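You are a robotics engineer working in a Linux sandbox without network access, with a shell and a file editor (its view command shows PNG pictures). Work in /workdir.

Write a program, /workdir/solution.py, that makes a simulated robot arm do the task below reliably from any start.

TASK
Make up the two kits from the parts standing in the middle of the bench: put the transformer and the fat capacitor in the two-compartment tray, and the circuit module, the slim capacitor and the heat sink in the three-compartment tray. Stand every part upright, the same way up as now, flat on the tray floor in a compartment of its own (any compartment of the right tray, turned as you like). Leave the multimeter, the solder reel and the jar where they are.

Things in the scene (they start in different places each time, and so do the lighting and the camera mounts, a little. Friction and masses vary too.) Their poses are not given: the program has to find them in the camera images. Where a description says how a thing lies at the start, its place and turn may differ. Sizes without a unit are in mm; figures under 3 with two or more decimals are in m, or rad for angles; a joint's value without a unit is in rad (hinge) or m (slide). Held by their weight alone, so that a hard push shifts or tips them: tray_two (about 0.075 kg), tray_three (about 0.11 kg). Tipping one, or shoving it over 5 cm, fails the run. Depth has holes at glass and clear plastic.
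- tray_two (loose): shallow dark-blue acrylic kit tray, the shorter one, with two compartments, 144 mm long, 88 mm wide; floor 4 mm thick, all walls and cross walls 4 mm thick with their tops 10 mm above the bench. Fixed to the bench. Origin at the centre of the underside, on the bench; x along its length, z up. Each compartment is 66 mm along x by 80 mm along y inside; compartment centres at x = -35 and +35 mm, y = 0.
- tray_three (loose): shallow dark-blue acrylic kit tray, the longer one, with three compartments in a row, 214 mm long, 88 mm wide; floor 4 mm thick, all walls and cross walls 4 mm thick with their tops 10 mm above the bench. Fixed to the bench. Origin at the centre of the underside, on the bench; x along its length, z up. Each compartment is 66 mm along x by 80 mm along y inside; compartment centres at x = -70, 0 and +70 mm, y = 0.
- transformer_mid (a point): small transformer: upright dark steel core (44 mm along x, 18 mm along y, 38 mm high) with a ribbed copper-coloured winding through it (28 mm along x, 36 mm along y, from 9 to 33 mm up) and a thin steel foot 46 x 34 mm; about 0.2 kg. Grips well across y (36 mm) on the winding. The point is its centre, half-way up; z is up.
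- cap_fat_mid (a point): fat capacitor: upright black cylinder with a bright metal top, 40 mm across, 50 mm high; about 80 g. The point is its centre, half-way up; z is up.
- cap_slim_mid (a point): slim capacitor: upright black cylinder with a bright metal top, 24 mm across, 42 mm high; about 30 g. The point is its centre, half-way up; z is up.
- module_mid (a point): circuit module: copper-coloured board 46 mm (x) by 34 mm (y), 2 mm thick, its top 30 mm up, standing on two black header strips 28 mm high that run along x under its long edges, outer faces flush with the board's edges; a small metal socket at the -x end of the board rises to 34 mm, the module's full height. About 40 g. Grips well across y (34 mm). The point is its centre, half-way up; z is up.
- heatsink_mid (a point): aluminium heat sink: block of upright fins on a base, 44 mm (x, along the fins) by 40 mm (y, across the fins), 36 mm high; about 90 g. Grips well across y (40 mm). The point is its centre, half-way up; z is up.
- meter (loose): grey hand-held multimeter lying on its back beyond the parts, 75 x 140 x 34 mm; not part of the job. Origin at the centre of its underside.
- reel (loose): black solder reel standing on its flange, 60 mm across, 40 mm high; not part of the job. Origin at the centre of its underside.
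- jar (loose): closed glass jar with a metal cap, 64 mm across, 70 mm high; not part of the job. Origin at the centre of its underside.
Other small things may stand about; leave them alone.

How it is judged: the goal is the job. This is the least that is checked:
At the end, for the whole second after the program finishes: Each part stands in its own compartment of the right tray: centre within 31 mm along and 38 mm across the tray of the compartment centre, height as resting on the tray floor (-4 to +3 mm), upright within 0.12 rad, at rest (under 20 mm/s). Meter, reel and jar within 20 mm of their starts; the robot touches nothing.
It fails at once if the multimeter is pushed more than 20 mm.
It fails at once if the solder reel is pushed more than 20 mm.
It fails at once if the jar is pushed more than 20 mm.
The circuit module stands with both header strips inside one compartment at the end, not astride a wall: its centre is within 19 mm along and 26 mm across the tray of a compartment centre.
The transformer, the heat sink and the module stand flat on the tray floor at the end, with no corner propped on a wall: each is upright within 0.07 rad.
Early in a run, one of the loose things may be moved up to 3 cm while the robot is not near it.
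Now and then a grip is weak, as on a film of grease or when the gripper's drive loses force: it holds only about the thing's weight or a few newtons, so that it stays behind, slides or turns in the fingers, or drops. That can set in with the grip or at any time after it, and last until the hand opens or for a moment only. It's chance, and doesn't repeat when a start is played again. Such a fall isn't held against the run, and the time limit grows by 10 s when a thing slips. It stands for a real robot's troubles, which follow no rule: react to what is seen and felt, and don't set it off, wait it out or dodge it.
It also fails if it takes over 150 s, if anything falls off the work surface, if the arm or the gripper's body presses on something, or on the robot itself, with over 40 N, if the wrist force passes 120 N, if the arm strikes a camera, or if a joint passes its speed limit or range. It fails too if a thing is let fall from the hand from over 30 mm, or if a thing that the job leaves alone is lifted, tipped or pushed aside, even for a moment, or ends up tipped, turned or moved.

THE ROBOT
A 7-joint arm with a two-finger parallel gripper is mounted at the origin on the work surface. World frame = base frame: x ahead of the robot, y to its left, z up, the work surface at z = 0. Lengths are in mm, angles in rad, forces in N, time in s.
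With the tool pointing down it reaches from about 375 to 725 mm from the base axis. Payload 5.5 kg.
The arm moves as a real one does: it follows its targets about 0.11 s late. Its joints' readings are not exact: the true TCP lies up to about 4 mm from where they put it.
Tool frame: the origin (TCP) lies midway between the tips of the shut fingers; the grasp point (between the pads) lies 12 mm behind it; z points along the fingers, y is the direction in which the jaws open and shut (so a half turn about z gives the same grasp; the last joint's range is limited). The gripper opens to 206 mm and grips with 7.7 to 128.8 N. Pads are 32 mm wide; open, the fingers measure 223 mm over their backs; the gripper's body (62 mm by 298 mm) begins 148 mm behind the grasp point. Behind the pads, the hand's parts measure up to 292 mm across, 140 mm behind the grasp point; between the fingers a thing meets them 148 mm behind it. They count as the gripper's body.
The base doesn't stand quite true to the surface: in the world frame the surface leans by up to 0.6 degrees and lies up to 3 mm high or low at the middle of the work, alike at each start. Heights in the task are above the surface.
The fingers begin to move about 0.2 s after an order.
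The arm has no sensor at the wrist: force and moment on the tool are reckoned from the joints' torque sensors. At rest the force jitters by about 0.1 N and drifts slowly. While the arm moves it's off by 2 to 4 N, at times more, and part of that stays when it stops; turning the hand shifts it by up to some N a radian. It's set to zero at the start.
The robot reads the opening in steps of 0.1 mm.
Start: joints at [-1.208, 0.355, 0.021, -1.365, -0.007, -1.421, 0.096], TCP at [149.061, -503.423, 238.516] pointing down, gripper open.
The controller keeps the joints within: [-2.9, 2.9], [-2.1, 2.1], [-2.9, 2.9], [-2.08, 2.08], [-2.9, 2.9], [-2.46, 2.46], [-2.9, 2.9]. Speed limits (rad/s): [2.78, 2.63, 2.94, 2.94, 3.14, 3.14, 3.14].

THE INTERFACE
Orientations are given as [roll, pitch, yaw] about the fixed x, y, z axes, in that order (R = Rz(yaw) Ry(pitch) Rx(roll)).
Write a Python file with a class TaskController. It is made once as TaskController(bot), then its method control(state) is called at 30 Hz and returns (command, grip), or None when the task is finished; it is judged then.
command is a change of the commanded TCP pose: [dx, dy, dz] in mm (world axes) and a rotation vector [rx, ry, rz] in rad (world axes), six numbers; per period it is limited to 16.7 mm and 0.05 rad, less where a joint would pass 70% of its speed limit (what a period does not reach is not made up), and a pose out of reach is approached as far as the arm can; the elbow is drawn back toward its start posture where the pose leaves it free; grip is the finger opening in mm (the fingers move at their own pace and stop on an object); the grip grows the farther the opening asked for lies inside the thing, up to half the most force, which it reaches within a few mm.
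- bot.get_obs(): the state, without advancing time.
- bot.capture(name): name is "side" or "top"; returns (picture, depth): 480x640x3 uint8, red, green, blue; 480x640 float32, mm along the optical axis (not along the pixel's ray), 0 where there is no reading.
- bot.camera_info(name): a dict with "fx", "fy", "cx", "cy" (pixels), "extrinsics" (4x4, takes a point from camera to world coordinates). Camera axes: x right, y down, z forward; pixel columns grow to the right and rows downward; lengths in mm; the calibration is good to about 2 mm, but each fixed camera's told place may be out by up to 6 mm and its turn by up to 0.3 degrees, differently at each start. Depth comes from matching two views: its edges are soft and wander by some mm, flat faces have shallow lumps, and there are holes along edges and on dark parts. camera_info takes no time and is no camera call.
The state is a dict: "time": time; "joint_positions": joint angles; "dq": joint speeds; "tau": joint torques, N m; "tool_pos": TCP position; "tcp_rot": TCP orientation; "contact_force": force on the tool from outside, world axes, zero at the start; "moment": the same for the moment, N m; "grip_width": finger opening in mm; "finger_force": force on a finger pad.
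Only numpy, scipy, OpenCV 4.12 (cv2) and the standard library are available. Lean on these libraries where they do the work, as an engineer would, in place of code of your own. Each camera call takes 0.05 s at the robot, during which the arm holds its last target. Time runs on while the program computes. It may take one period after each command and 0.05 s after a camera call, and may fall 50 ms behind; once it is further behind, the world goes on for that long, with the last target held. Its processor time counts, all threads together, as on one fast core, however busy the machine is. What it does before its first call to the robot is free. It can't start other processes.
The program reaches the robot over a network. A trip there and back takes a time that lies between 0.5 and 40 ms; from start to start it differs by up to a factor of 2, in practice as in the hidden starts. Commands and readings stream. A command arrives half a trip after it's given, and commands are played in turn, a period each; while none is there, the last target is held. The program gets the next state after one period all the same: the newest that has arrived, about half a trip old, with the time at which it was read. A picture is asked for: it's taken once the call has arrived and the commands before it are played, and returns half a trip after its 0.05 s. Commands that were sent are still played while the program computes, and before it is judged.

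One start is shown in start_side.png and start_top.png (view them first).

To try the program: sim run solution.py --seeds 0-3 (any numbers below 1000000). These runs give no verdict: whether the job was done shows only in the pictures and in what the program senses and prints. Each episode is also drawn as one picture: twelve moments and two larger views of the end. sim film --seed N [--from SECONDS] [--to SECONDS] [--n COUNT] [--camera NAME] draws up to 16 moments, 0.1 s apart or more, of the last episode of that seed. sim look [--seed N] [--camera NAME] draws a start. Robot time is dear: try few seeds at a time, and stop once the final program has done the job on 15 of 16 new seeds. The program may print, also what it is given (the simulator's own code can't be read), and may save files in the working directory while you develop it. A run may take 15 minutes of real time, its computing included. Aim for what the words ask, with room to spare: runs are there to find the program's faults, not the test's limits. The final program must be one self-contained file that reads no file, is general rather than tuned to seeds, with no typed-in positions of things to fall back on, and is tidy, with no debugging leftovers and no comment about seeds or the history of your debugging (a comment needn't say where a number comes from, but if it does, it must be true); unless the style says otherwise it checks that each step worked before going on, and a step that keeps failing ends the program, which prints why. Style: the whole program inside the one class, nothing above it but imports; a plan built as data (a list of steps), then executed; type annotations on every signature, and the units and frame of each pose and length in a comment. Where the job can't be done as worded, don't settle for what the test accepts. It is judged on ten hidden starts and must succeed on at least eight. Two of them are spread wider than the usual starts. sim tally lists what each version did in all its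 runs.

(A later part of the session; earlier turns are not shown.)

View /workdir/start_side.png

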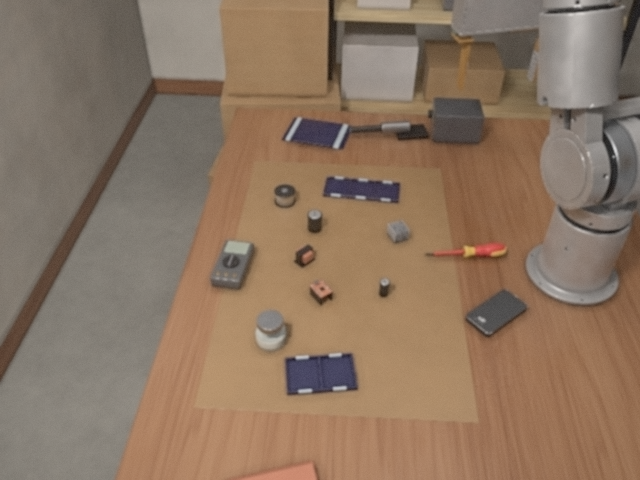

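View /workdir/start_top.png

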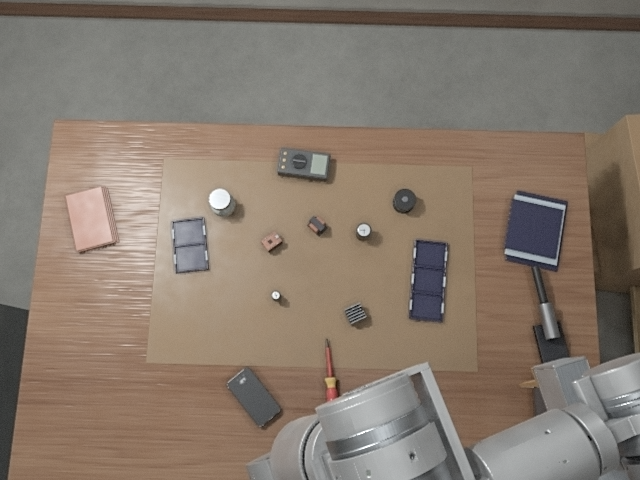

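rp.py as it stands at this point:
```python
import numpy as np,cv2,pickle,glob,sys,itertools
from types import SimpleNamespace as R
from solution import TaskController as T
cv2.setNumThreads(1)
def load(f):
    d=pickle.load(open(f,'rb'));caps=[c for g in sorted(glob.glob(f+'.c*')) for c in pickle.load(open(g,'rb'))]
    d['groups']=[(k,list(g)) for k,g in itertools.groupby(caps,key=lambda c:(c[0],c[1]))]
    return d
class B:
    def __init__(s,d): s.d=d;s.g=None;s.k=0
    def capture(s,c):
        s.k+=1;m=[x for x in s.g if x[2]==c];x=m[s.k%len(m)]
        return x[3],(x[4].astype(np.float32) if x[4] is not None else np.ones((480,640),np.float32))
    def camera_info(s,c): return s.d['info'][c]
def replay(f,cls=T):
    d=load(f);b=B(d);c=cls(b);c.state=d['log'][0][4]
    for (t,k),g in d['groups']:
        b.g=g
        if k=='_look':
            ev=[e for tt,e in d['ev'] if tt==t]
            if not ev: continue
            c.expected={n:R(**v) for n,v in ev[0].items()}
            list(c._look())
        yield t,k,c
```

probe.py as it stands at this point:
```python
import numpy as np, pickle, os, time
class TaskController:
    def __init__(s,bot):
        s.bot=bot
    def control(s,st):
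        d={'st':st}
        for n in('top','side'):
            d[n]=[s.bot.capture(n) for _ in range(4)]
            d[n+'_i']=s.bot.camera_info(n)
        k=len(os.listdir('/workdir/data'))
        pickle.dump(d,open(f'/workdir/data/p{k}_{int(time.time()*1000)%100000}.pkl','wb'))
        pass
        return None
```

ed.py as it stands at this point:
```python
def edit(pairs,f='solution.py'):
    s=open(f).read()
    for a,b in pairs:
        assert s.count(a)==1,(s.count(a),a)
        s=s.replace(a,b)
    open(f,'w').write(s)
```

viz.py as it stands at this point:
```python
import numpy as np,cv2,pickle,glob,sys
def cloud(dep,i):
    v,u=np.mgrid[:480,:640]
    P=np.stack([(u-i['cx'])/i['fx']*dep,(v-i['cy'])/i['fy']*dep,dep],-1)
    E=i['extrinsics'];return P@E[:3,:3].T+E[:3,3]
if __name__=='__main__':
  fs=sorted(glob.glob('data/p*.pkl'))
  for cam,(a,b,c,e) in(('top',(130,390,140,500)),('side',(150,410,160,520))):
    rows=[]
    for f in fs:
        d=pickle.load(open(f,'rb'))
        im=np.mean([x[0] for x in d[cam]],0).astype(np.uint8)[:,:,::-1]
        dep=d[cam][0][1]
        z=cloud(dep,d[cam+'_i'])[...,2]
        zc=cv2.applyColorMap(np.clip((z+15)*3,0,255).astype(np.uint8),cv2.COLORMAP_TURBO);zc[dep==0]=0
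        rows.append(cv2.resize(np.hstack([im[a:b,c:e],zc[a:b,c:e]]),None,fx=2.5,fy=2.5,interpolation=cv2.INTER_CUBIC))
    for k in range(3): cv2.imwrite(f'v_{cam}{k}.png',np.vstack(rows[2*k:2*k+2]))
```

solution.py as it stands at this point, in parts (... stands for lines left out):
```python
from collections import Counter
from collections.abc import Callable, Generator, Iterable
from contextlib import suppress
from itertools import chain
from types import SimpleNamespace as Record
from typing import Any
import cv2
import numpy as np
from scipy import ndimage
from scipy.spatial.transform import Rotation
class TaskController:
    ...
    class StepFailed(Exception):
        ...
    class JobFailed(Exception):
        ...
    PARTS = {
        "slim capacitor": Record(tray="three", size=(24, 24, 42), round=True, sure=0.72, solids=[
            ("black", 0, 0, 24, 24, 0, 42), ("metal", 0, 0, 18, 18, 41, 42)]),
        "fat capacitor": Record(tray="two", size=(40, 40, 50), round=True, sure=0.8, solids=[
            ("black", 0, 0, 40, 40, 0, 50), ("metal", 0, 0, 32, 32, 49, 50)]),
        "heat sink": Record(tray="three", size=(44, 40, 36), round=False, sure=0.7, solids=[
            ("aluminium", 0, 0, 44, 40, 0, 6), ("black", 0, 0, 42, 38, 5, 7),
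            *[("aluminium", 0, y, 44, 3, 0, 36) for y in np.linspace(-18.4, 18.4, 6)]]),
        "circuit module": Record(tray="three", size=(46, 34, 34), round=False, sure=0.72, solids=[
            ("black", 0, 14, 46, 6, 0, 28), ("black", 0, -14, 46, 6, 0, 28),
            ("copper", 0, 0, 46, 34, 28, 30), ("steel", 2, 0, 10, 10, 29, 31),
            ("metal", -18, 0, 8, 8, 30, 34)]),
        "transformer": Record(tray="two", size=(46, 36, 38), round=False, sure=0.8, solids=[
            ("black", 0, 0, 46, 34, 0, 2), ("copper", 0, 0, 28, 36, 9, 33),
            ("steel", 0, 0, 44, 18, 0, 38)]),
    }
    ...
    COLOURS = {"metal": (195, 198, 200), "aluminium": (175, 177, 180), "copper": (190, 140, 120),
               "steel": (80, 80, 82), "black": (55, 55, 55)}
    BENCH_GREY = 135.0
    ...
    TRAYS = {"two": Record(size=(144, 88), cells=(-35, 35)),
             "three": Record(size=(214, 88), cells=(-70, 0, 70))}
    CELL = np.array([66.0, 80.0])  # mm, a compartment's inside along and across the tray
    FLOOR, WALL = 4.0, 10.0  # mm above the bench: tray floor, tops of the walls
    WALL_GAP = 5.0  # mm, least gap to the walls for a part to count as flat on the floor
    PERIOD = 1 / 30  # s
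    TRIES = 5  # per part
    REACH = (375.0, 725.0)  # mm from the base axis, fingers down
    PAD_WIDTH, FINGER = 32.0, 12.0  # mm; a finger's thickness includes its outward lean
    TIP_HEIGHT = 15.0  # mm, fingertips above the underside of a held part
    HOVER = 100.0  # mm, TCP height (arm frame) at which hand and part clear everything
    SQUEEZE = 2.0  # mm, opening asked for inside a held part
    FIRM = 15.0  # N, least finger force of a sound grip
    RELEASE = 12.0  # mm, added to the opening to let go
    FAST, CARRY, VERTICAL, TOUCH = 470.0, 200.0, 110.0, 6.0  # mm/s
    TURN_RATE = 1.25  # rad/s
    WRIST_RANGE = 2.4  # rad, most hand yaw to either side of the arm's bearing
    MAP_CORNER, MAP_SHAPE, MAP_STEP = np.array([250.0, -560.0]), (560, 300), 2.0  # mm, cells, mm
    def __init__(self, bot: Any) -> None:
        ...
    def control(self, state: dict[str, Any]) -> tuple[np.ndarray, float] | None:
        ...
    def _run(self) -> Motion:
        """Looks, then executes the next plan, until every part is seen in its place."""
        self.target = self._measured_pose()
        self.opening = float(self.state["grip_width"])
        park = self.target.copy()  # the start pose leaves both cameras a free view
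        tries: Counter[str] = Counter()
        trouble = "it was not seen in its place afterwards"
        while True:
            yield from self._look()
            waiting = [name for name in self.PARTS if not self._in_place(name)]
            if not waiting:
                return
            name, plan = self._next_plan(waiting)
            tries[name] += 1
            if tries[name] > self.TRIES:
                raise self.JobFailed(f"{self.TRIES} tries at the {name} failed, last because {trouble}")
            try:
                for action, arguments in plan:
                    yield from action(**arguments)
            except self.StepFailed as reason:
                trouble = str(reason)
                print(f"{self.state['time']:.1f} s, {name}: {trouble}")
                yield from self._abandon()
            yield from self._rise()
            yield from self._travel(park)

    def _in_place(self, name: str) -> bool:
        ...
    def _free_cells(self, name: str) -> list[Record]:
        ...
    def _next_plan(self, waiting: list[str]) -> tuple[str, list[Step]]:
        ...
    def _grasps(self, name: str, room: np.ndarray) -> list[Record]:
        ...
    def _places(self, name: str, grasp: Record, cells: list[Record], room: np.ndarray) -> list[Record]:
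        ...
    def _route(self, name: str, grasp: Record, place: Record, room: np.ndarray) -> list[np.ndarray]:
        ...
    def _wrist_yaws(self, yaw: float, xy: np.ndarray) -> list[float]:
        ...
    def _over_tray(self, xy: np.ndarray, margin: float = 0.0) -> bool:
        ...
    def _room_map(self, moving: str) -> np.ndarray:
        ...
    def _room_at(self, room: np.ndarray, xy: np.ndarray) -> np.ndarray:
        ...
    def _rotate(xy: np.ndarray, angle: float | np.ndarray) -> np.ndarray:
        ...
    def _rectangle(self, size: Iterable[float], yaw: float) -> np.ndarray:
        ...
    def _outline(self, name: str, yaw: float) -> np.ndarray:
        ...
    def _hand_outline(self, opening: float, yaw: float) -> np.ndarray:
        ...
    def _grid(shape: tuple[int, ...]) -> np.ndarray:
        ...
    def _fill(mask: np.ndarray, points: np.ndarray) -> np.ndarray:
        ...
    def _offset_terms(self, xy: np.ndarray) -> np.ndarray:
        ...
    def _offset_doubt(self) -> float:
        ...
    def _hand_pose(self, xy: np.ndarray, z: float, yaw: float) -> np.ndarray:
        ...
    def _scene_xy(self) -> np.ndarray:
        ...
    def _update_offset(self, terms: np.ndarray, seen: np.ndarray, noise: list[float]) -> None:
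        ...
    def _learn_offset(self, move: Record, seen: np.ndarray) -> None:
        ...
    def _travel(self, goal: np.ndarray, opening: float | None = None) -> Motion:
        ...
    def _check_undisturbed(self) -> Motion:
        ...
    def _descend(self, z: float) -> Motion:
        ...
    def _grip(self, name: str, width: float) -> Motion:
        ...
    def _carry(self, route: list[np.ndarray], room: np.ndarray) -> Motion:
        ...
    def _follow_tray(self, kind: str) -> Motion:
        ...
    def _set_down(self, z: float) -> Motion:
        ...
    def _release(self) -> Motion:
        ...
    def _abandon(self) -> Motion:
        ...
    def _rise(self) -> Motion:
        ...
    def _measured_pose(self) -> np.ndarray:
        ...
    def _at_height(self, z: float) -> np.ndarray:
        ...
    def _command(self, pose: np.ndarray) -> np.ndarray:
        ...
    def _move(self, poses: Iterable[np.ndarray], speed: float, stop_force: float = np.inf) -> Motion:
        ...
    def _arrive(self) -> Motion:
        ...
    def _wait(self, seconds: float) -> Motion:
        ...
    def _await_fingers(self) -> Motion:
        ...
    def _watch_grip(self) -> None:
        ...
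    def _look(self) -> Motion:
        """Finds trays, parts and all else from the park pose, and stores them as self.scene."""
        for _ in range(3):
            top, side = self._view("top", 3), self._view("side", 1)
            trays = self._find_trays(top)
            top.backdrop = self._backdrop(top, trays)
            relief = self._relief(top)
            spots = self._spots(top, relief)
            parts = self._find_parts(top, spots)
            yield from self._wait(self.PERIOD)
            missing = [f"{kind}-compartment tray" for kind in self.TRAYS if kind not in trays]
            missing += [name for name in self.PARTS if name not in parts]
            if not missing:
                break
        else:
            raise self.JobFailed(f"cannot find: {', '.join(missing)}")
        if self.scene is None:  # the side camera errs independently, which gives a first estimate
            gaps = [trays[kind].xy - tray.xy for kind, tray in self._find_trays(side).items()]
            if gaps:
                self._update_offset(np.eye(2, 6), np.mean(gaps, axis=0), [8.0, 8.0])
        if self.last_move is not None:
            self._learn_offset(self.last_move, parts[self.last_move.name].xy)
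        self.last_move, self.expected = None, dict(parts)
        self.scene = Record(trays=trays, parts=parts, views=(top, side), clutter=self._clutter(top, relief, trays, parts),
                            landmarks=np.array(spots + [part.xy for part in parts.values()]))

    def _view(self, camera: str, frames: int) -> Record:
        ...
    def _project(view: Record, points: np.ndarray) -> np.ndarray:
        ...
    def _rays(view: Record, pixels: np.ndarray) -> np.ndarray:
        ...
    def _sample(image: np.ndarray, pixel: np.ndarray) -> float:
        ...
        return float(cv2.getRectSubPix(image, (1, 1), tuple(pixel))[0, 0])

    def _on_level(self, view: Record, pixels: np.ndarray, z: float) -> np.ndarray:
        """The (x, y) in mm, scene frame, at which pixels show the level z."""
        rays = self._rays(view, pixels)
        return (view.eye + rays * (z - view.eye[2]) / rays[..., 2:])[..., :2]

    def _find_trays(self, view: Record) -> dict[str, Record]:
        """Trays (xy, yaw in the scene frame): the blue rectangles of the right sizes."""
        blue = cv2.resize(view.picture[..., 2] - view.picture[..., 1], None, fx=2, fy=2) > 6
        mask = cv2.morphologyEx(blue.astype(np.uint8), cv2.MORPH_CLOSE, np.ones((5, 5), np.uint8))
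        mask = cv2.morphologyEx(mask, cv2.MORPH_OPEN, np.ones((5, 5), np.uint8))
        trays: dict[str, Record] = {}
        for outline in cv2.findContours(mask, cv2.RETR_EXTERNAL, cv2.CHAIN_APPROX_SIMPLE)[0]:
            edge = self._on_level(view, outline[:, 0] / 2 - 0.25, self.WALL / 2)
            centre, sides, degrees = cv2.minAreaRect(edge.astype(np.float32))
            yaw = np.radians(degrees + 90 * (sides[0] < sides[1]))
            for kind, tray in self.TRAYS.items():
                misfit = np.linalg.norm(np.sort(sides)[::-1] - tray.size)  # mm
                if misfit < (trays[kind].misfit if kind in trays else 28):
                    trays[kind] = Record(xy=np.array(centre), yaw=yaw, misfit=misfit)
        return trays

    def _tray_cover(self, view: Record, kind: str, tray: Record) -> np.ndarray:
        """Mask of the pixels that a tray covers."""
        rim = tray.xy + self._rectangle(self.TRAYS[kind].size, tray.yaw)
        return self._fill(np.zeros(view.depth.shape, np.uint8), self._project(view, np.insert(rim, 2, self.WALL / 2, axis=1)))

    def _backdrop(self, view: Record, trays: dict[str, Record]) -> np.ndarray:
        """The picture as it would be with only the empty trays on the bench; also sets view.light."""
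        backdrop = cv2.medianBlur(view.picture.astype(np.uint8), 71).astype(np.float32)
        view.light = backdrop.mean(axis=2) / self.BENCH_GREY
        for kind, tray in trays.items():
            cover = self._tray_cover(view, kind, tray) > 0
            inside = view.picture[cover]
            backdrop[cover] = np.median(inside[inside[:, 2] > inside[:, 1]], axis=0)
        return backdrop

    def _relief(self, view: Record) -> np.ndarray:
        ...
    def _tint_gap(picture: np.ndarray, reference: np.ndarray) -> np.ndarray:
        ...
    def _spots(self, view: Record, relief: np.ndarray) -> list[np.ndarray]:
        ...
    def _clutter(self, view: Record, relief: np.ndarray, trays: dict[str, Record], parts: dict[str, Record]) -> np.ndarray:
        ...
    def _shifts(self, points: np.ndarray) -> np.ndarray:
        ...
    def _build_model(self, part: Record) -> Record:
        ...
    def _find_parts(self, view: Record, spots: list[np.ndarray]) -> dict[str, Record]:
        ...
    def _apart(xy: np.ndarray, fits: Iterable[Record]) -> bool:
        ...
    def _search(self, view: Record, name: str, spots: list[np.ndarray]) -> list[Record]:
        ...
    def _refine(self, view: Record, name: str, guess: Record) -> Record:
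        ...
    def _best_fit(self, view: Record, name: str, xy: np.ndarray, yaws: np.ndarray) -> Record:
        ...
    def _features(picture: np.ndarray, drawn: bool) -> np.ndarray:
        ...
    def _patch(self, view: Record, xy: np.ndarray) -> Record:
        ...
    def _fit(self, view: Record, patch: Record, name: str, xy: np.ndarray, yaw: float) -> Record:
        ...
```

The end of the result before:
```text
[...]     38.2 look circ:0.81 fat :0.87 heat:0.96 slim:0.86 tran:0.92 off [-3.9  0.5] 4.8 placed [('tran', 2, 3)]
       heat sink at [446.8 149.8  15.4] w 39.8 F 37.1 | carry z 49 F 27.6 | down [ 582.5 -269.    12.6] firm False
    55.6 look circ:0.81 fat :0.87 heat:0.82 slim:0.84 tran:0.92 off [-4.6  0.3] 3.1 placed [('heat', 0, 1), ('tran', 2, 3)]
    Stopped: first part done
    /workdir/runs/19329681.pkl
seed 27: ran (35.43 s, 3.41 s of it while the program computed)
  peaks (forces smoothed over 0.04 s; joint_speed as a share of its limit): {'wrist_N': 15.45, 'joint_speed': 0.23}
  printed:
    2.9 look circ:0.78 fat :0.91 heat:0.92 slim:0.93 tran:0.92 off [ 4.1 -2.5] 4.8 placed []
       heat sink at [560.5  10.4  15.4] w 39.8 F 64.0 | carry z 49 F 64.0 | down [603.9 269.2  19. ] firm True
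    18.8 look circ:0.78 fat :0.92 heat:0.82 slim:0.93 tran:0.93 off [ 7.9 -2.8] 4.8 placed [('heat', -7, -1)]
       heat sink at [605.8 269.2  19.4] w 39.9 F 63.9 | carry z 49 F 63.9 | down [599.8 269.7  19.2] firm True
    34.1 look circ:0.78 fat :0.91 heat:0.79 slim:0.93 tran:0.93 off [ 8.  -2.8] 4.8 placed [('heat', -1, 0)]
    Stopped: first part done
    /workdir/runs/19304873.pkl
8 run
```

```bash
cd /workdir; cat > t4.py <<'E'
from rp import *
rows=[]
for f in ['19233131','19259780','19283568']:
    d=load(f'runs/{f}.pkl');g=d['groups'][-1][1]
    im=np.mean([x[3] for x in g if x[2]=='top'],0).astype(np.float32)
    b=im[...,2]-im[...,1]
    rows.append(np.hstack([im.astype(np.uint8)[130:390,90:540,::-1],cv2.applyColorMap(np.clip((b+32)*4,0,255).astype(np.uint8),cv2.COLORMAP_TURBO)[130:390,90:540]*np.uint8(1)//np.where(b>6,1,2)[130:390,90:540,None].astype(np.uint8)]))
cv2.imwrite('v_a.png',cv2.resize(np.vstack(rows),None,fx=2,fy=2,interpolation=cv2.INTER_CUBIC))
E
python3 t4.py
```

View /workdir/v_a.png

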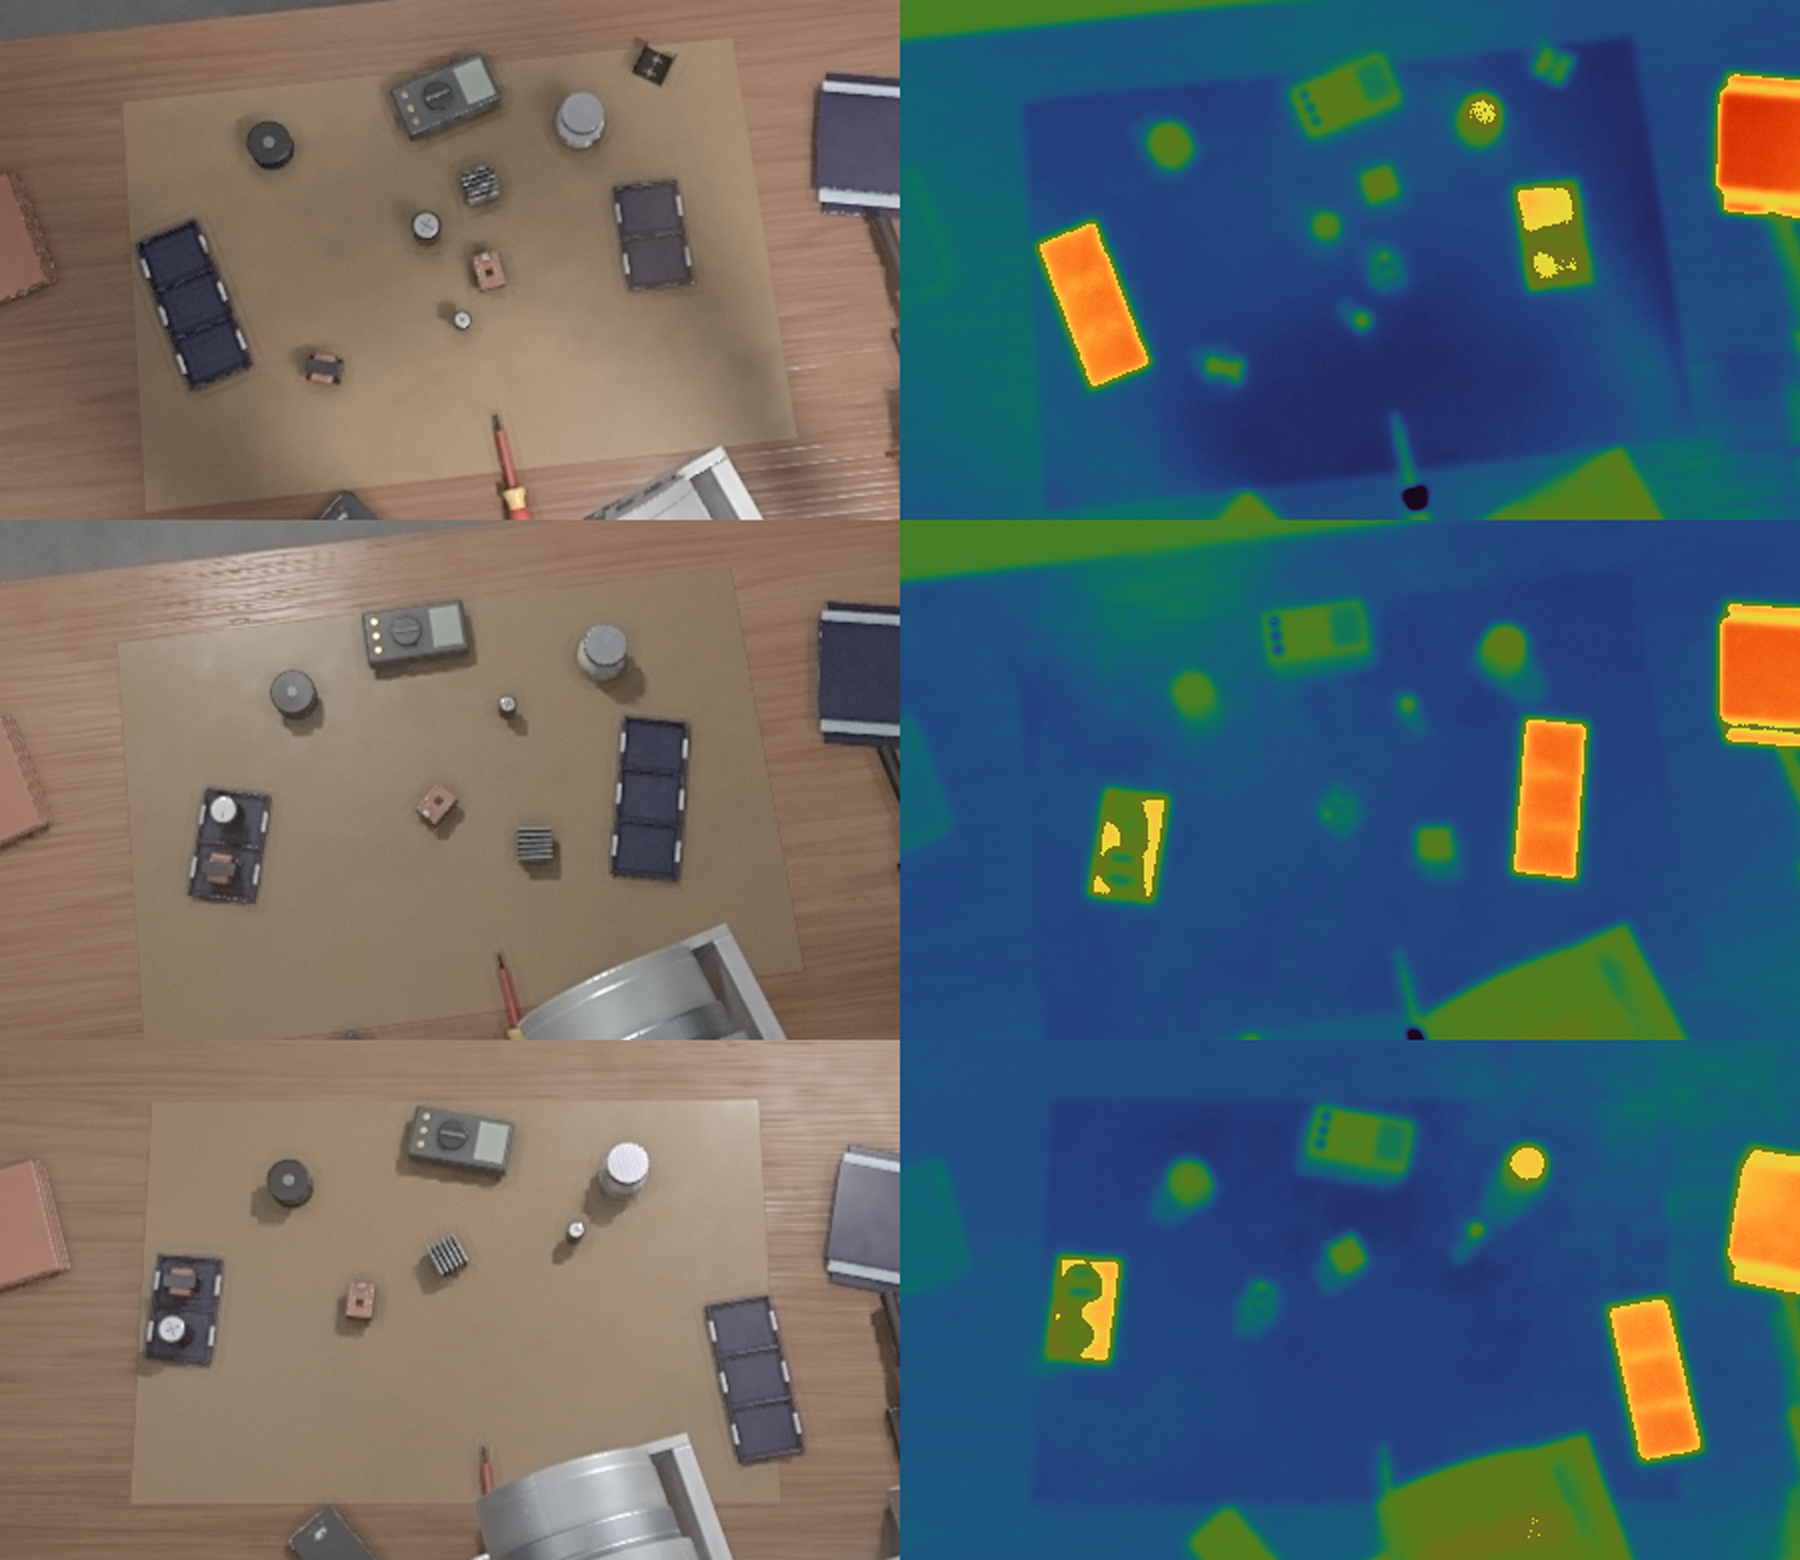

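```bash
cd /workdir; sim run probe.py --seeds 30-59 | tail -1; python3 - <<'E'
from ed import edit
s=open('solution.py').read()
a=s.index("    def _find_trays");b=s.index("    def _tray_cover")
new='''    def _find_trays(self, view: Record, relief: np.ndarray) -> dict[str, Record]:
        """Trays (xy, yaw in the scene frame): flat rectangles of the right sizes, bluer than the bench."""
        blue = self._blueness(view.picture)
        disc = cv2.getStructuringElement(cv2.MORPH_ELLIPSE, (11, 11))
        trays: dict[str, Record] = {}
        for level in (-0.12, -0.09, -0.06, -0.03, 0.0, 0.04):  # the light decides which one is the edge
            mask = cv2.morphologyEx((cv2.resize(blue, None, fx=2, fy=2) > level).astype(np.uint8), cv2.MORPH_OPEN, disc)
            for outline in cv2.findContours(mask, cv2.RETR_EXTERNAL, cv2.CHAIN_APPROX_SIMPLE)[0]:
                edge = self._on_level(view, outline[:, 0] / 2 - 0.25, self.WALL / 2)
                centre, sides, degrees = cv2.minAreaRect(edge.astype(np.float32))
                found = Record(xy=np.array(centre), yaw=np.radians(degrees + 90 * (sides[0] < sides[1])))
                for kind, tray in self.TRAYS.items():
                    misfit = np.linalg.norm(np.sort(sides)[::-1] - tray.size)  # mm
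                    if misfit > 22 or not self.REACH[0] < np.hypot(*centre) < self.REACH[1] + 30:
                        continue
                    cover = self._tray_cover(view, kind, found) > 0
                    found.merit = min(100 * np.percentile(blue[cover], 80), 10) - misfit
                    flat = np.percentile(relief[cover], 30) < 18
                    if flat and (kind not in trays or found.merit > trays[kind].merit):
                        trays[kind] = found
        return trays

    @staticmethod
    def _blueness(picture: np.ndarray) -> np.ndarray:
        """Blue less green as a share of the brightness: negative on the bench, 0 on grey."""
        return (picture[..., 2] - picture[..., 1]) / (cv2.GaussianBlur(picture[..., 1], (0, 0), 1.4) + 10)

'''
open('solution.py','w').write(s[:a]+new+s[b:])
edit([
('''            trays = self._find_trays(top)
            top.backdrop = self._backdrop(top, trays)
            relief = self._relief(top)
''','''            relief = self._relief(top)
            trays = self._find_trays(top, relief)
            if self.scene is not None:  # a tray was seen best while it was emptier
                trays.update({kind: tray for kind, tray in self.scene.trays.items()
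                              if kind not in trays or np.hypot(*(trays[kind].xy - tray.xy)) < 4})
            top.backdrop = self._backdrop(top, trays)
'''),
('''            gaps = [trays[kind].xy - tray.xy for kind, tray in self._find_trays(side).items()]
''','''            gaps = [trays[kind].xy - tray.xy for kind, tray in self._find_trays(side, self._relief(side)).items()]
            gaps = [gap for gap in gaps if np.hypot(*gap) < 30]
'''),
('''            inside = view.picture[cover]
            backdrop[cover] = np.median(inside[inside[:, 2] > inside[:, 1]], axis=0)
''','''            blue = self._blueness(view.picture)[cover]
            backdrop[cover] = np.median(view.picture[cover][blue >= np.median(blue)], axis=0)
'''),
('''        park = self.target.copy()  # the start pose leaves both cameras a free view
''','''        # Swung a little further out than at the start, the arm leaves both cameras a free view.
        swing = 0.2 * np.sign(self.target[1])
        park = np.r_[self._rotate(self.target[:2], swing), self.target[2], self.target[3] + swing, 0.0]
'''),
])
E
cat > t5.py <<'E'
from rp import *
from multiprocessing import Pool
import time
class B0:
    def __init__(s,d): s.d=d;s.k=0
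    def capture(s,c): s.k+=1;return s.d[c][s.k%4]
    def camera_info(s,c): return s.d[c+'_i']
def job(f):
    d=pickle.load(open(f,'rb'));c=T(B0(d));c.state=d['st']
    try: list(c._look())
    except Exception as e: return f+str(e),np.zeros((240,400,3),np.uint8)
    n,plan=c._next_plan(list(c.PARTS));top=c.scene.views[0]
    im=cv2.resize(top.picture.astype(np.uint8)[:,:,::-1],None,fx=2,fy=2)
    def poly(p,z,col): cv2.polylines(im,[np.rint((c._project(top,np.insert(p,2,z,axis=1))*2+.5)*16).astype(np.int32)],True,col,1,cv2.LINE_AA,4)
    for k,t in c.scene.trays.items(): poly(t.xy+c._rectangle(c.TRAYS[k].size,t.yaw),5,(0,255,0))
    for (k,col) in zip(c.PARTS,[(255,0,0),(0,0,255),(0,255,255),(255,255,0),(255,0,255)]):
        p=c.scene.parts[k];poly(p.xy+c._outline(k,p.yaw)*1.3,c.PARTS[k].size[2],col)
    return f"{f[5:9]} {n[:4]} {c.offset[:2].round(1)} {[round(c.scene.parts[k].score,2) for k in c.PARTS]} {[round(float(t.merit)) for t in c.scene.trays.values()]}",cv2.resize(im[260:740,240:1040],None,fx=.6,fy=.6,interpolation=cv2.INTER_AREA)
fs=sorted(glob.glob('data/p*.pkl'),key=lambda f:int(f[6:].split('_')[0]))
r=Pool(4).map(job,fs)
for x in r: print(x[0])
ims=[cv2.resize(x[1],(480,288)) for x in r]
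for j,n in enumerate('ab'): cv2.imwrite(f'v_{n}.png',np.vstack([np.hstack(ims[24*j+4*i:24*j+4*i+4]) for i in range(6)]))
E
OMP_NUM_THREADS=1 OPENBLAS_NUM_THREADS=1 python3 t5.py
```

View /workdir/v_b.png

```text
30 run
p0_2 slim [-1.  -3.1] [0.91, 0.95, 0.95, 0.84, 0.9] [8, 9]
p1_2 slim [0.7 0.5] [0.92, 0.92, 0.95, 0.85, 0.92] [9, 9]
p2_2 slim [ 3.  -1.1] [0.84, 0.9, 0.94, 0.77, 0.93] [9, 9]
p3_2 slim [-1.2  4.7] [0.83, 0.86, 0.97, 0.83, 0.94] [9, 10]
p4_2 slim [-0.6 -0.4] [0.86, 0.89, 0.94, 0.76, 0.91] [9, 9]
p5_3 slim [-1.9 -1.3] [0.88, 0.88, 0.95, 0.83, 0.94] [8, 8]
p6_2 slim [-0.9 -0.7] [0.92, 0.94, 0.92, 0.81, 0.93] [8, 8]
p7_2 slim [ 1.7 -4.1] [0.86, 0.87, 0.95, 0.8, 0.92] [9, 9]
p8_2 slim [1.6 3.5] [0.89, 0.9, 0.92, 0.81, 0.94] [9, 10]
p9_2 slim [-0.5 -1.4] [0.86, 0.86, 0.95, 0.8, 0.9] [9, 9]
p10_ slim [ 0.3 -2.5] [0.83, 0.9, 0.96, 0.8, 0.92] [9, 8]
p11_ slim [-4.8  1.8] [0.86, 0.88, 0.97, 0.79, 0.94] [9, 9]
p12_ slim [-0.7  2.5] [0.88, 0.89, 0.95, 0.76, 0.93] [9, 9]
p13_ slim [3.7 1.9] [0.86, 0.88, 0.95, 0.83, 0.94] [8, 9]
p14_ slim [-2.5  2.8] [0.89, 0.92, 0.94, 0.81, 0.91] [8, 9]
p15_ slim [1.1 0.5] [0.85, 0.89, 0.95, 0.71, 0.9] [9, 7]
p16_ slim [-3.3  1.3] [0.89, 0.91, 0.95, 0.8, 0.92] [10, 9]
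p17_ slim [-2.8  5.7] [0.85, 0.9, 0.96, 0.82, 0.91] [9, 9]
p18_ slim [ 1.4 -0.8] [0.87, 0.88, 0.94, 0.86, 0.94] [8, 9]
p19_ slim [-3.5  2.5] [0.87, 0.88, 0.95, 0.84, 0.9] [9, 10]
p20_ slim [5.  4.2] [0.86, 0.87, 0.96, 0.82, 0.96] [9, 8]
p21_ slim [-1.1  3.3] [0.87, 0.89, 0.94, 0.83, 0.87] [10, 10]
p22_ slim [ 2.2 -0.5] [0.9, 0.9, 0.93, 0.87, 0.88] [8, 9]
p23_ slim [ 1.7 -0.2] [0.81, 0.91, 0.94, 0.8, 0.9] [9, 8]
p24_ slim [-0.1  1.9] [0.87, 0.91, 0.95, 0.86, 0.9] [9, 9]
p25_ slim [0.  1.3] [0.91, 0.9, 0.92, 0.76, 0.91] [9, 9]
p26_ slim [ 2.7 -0.1] [0.89, 0.9, 0.94, 0.77, 0.92] [9, 9]
p27_ slim [0.1 1.7] [0.89, 0.94, 0.94, 0.74, 0.92] [9, 10]
p28_ slim [-3.4 -1.3] [0.86, 0.87, 0.96, 0.86, 0.91] [8, 8]
p29_ slim [-1.4  7.9] [0.9, 0.88, 0.9, 0.79, 0.88] [9, 8]
p30_ slim [-0.6 -0.7] [0.86, 0.88, 0.95, 0.81, 0.9] [9, 8]
p31_ slim [0.1 2.2] [0.86, 0.9, 0.96, 0.85, 0.94] [10, 9]
p32_ slim [0.7 3.2] [0.88, 0.89, 0.93, 0.76, 0.91] [8, 9]
p33_ slim [ 1.8 -3. ] [0.83, 0.89, 0.94, 0.85, 0.93] [9, 9]
p34_ slim [-0.4 -0.5] [0.84, 0.88, 0.95, 0.8, 0.93] [9, 10]
p35_ slim [ 4.  -0.4] [0.9, 0.93, 0.94, 0.76, 0.9] [9, 8]
p36_ slim [ 1.2 -1.7] [0.91, 0.91, 0.95, 0.82, 0.92] [9, 9]
p37_ slim [ 0.1 -1.1] [0.87, 0.91, 0.97, 0.83, 0.9] [8, 9]
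p38_ slim [-1.8 -2.7] [0.85, 0.93, 0.93, 0.73, 0.93] [9, 9]
p39_ slim [1.7 2.6] [0.86, 0.88, 0.97, 0.85, 0.93] [8, 9]
p40_ slim [0.  0.1] [0.85, 0.91, 0.93, 0.75, 0.91] [9, 9]
p41_ slim [0.8 1.8] [0.9, 0.91, 0.96, 0.87, 0.93] [9, 8]
p42_ slim [ 4.2 -2.1] [0.82, 0.9, 0.94, 0.77, 0.88] [8, 8]
p43_ slim [-4.5 -0.1] [0.85, 0.89, 0.94, 0.72, 0.93] [9, 8]
p44_ slim [ 2.2 -3.2] [0.85, 0.87, 0.94, 0.78, 0.94] [9, 8]
p45_ slim [-0.4  4.1] [0.83, 0.9, 0.95, 0.82, 0.93] [9, 8]
p46_ slim [ 1.8 -1.2] [0.88, 0.91, 0.94, 0.83, 0.89] [9, 9]
p47_ slim [-0.5 -1.2] [0.84, 0.92, 0.96, 0.82, 0.91] [8, 8]
```

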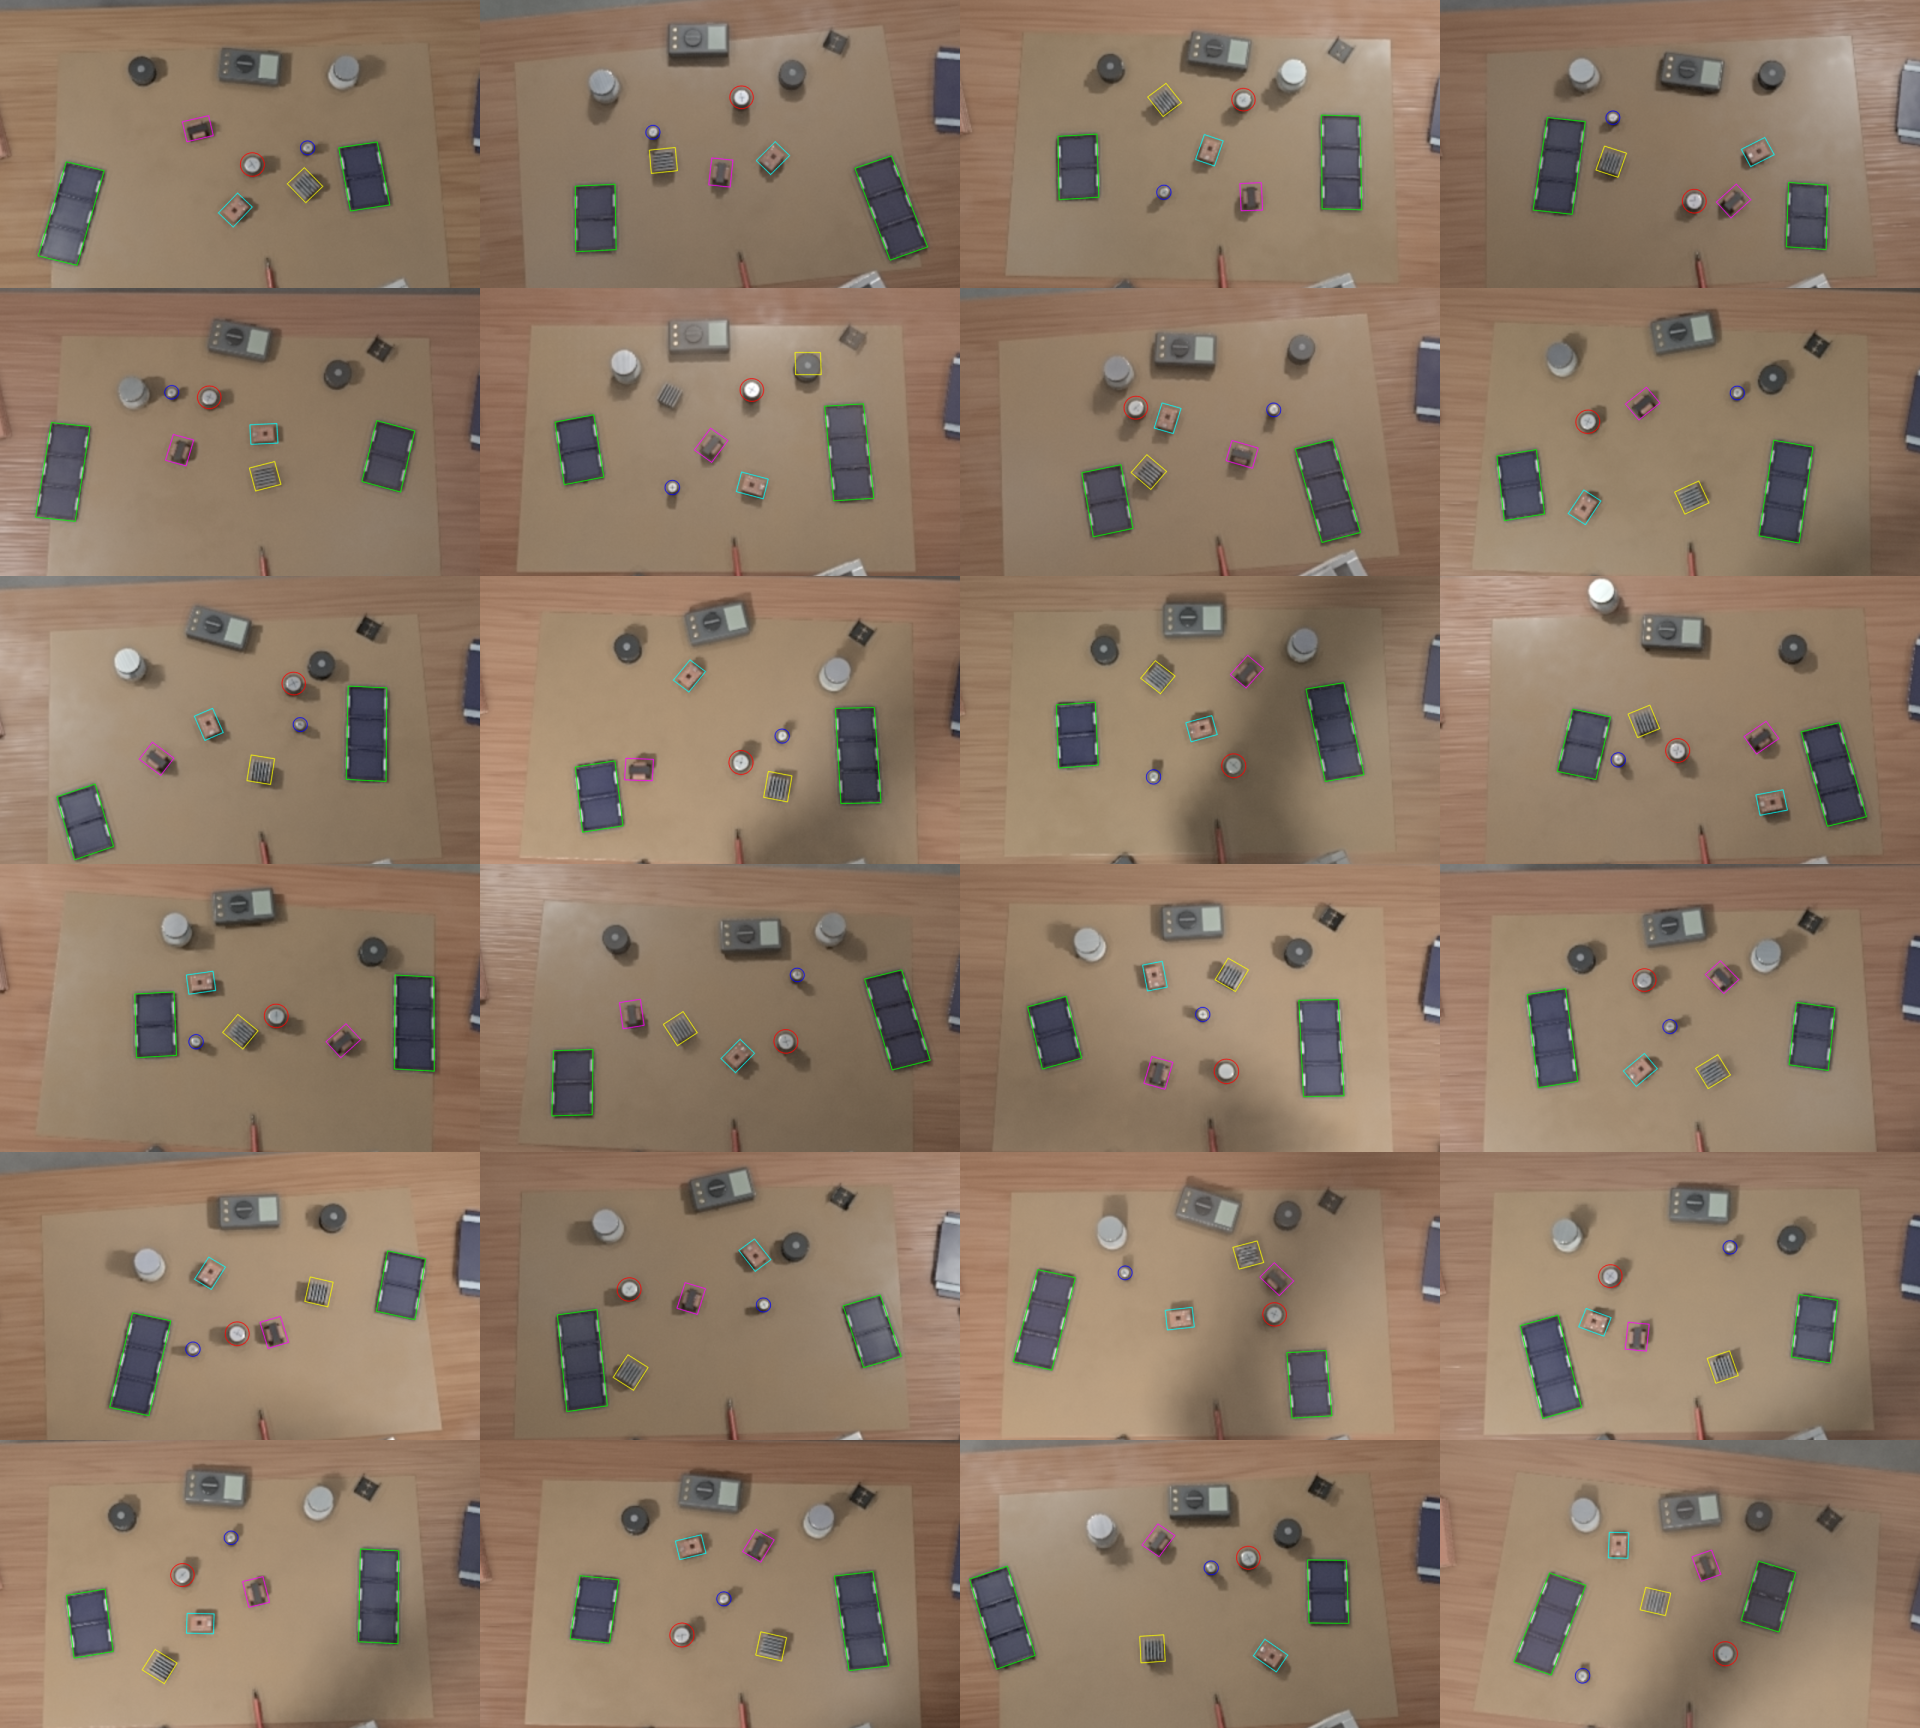

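```bash
cd /workdir; cat > t6.py <<'E'
from rp import *
from multiprocessing import Pool
class B0:
    def __init__(s,d): s.d=d;s.k=0
    def capture(s,c): s.k+=1;return s.d[c][s.k%4]
    def camera_info(s,c): return s.d[c+'_i']
def job(f):
    d=pickle.load(open(f,'rb'));c=T(B0(d));c.state=d['st'];list(c._look())
    top,side=c.scene.views;rel=c._relief(top);spots=c._spots(top,rel)
    side.backdrop=c._backdrop(side,c.scene.trays)
    g=np.log(top.picture.mean(2)+10);hp=np.sqrt(cv2.GaussianBlur((g-cv2.GaussianBlur(g,(0,0),1.2))**2,(0,0),1.5))
    out=[]
    for n in c.PARTS:
        for fit in c._search(top,n,spots):
            fit=c._refine(top,n,fit)
            who=[k for k,p in c.scene.parts.items() if np.hypot(*(p.xy-fit.xy))<20]
            sf=c._best_fit(side,n,fit.xy,np.array([fit.yaw]))
            px=c._project(top,np.r_[fit.xy,35]);u,v=px.round().astype(int)
            out.append((f[5:9],n,who[0] if who else None,fit.score,sf.score,np.median(hp[v-4:v+5,u-4:u+5]),rel[v-8:v+9,u-8:u+9].mean()))
    return out
fs=sorted(glob.glob('data/p*.pkl'),key=lambda f:int(f[6:].split('_')[0]))
r=sum(Pool(4).map(job,fs),[])
print([x for x in r if x[0]=='p29_' and x[1]=='heat sink'])
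r=[x for x in r if x[0]!='p29_']
for n in T.PARTS:
    for lab,sel in(('true',lambda x:x[2]==n),('free',lambda x:x[2] is None),('part',lambda x:x[2] not in(None,n))):
        a=np.array([x[3:] for x in r if x[1]==n and sel(x)])
        if len(a):
            a=np.c_[a,a[:,0]+.3*a[:,1]]
            print(n[:6],lab,len(a),*[f"{k}{np.percentile(a[:,i],[0,10,50,90,100]).round(2).tolist()}" for i,k in enumerate(['top','side','tex','rel','sum'])])
E
OMP_NUM_THREADS=1 OPENBLAS_NUM_THREADS=1 python3 t6.py
```

```text
[('p29_', 'heat sink', 'heat sink', 0.9048759937286377, 0.7521622180938721, np.float32(0.04280858), np.float32(32.37739)), ('p29_', 'heat sink', None, 0.8866486549377441, 0.8972396850585938, np.float32(0.18257344), np.float32(11.820311)), ('p29_', 'heat sink', None, 0.8061984777450562, 0.7390492558479309, np.float32(0.096236594), np.float32(10.798322))]
slim c true 47 top[0.81, 0.83, 0.86, 0.9, 0.92] side[0.57, 0.67, 0.73, 0.82, 0.83] tex[0.12, 0.14, 0.16, 0.17, 0.2] rel[5.55, 7.54, 10.11, 12.53, 14.21] sum[1.0, 1.06, 1.08, 1.13, 1.17]
slim c free 49 top[0.6, 0.63, 0.66, 0.72, 0.74] side[0.27, 0.48, 0.64, 0.72, 0.74] tex[0.05, 0.07, 0.09, 0.15, 0.18] rel[13.1, 15.62, 21.05, 28.62, 33.04] sum[0.75, 0.8, 0.86, 0.91, 0.95]
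slim c part 45 top[0.61, 0.64, 0.67, 0.7, 0.76] side[0.32, 0.48, 0.73, 0.81, 0.84] tex[0.07, 0.13, 0.15, 0.17, 0.24] rel[8.2, 15.9, 24.43, 28.95, 32.05] sum[0.73, 0.8, 0.9, 0.93, 0.95]
fat ca true 47 top[0.86, 0.87, 0.9, 0.92, 0.95] side[0.7, 0.71, 0.75, 0.84, 0.86] tex[0.09, 0.1, 0.11, 0.13, 0.14] rel[20.02, 21.99, 26.62, 31.85, 34.47] sum[1.08, 1.1, 1.13, 1.16, 1.2]
fat ca free 67 top[0.67, 0.7, 0.73, 0.76, 0.8] side[0.4, 0.55, 0.74, 0.79, 0.8] tex[0.03, 0.04, 0.07, 0.1, 0.14] rel[24.8, 26.1, 30.7, 34.33, 36.75] sum[0.83, 0.9, 0.95, 0.98, 1.01]
fat ca part 27 top[0.63, 0.7, 0.73, 0.75, 0.76] side[0.59, 0.67, 0.7, 0.76, 0.78] tex[0.16, 0.19, 0.23, 0.35, 0.43] rel[6.26, 10.2, 14.84, 17.71, 19.55] sum[0.84, 0.91, 0.95, 0.96, 0.97]
heat s true 47 top[0.92, 0.93, 0.95, 0.96, 0.97] side[0.66, 0.84, 0.92, 0.97, 0.97] tex[0.16, 0.19, 0.24, 0.39, 0.43] rel[6.0, 10.41, 14.86, 18.43, 20.75] sum[1.14, 1.19, 1.23, 1.24, 1.26]
heat s free 74 top[0.74, 0.77, 0.81, 0.85, 0.88] side[0.46, 0.66, 0.78, 0.84, 0.89] tex[0.0, 0.01, 0.05, 0.1, 0.14] rel[7.69, 25.95, 32.17, 57.85, 62.89] sum[0.92, 0.97, 1.05, 1.09, 1.15]
heat s part 20 top[0.77, 0.77, 0.8, 0.82, 0.83] side[0.25, 0.53, 0.62, 0.73, 0.79] tex[0.09, 0.1, 0.1, 0.11, 0.13] rel[20.65, 22.44, 25.8, 30.89, 33.51] sum[0.87, 0.94, 0.99, 1.02, 1.05]
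circui true 47 top[0.71, 0.76, 0.81, 0.86, 0.87] side[0.56, 0.61, 0.67, 0.74, 0.77] tex[0.08, 0.08, 0.1, 0.11, 0.12] rel[11.42, 13.35, 17.45, 20.83, 22.83] sum[0.9, 0.95, 1.01, 1.05, 1.09]
circui free 81 top[0.2, 0.29, 0.45, 0.51, 0.75] side[-0.14, 0.18, 0.56, 0.68, 0.75] tex[0.01, 0.01, 0.02, 0.05, 0.12] rel[-4.14, -0.27, 5.04, 12.15, 66.64] sum[0.24, 0.41, 0.63, 0.71, 0.82]
circui part 13 top[0.21, 0.26, 0.32, 0.38, 0.4] side[0.39, 0.45, 0.49, 0.56, 0.58] tex[0.06, 0.06, 0.07, 0.09, 0.09] rel[14.19, 14.95, 18.69, 20.82, 22.82] sum[0.39, 0.4, 0.47, 0.54, 0.55]
transf true 47 top[0.87, 0.9, 0.92, 0.94, 0.96] side[0.51, 0.58, 0.66, 0.75, 0.81] tex[0.04, 0.06, 0.07, 0.1, 0.13] rel[13.1, 16.0, 19.69, 23.17, 24.34] sum[1.06, 1.08, 1.11, 1.16, 1.18]
transf free 92 top[0.48, 0.55, 0.71, 0.77, 0.8] side[0.29, 0.48, 0.6, 0.69, 0.72] tex[0.04, 0.07, 0.1, 0.16, 0.2] rel[11.0, 14.87, 18.28, 22.96, 119.03] sum[0.67, 0.75, 0.87, 0.94, 0.96]
transf part 2 top[0.47, 0.48, 0.5, 0.52, 0.53] side[0.54, 0.55, 0.57, 0.59, 0.6] tex[0.08, 0.11, 0.2, 0.29, 0.31] rel[6.65, 6.89, 7.86, 8.83, 9.08] sum[0.64, 0.64, 0.67, 0.7, 0.7]
```

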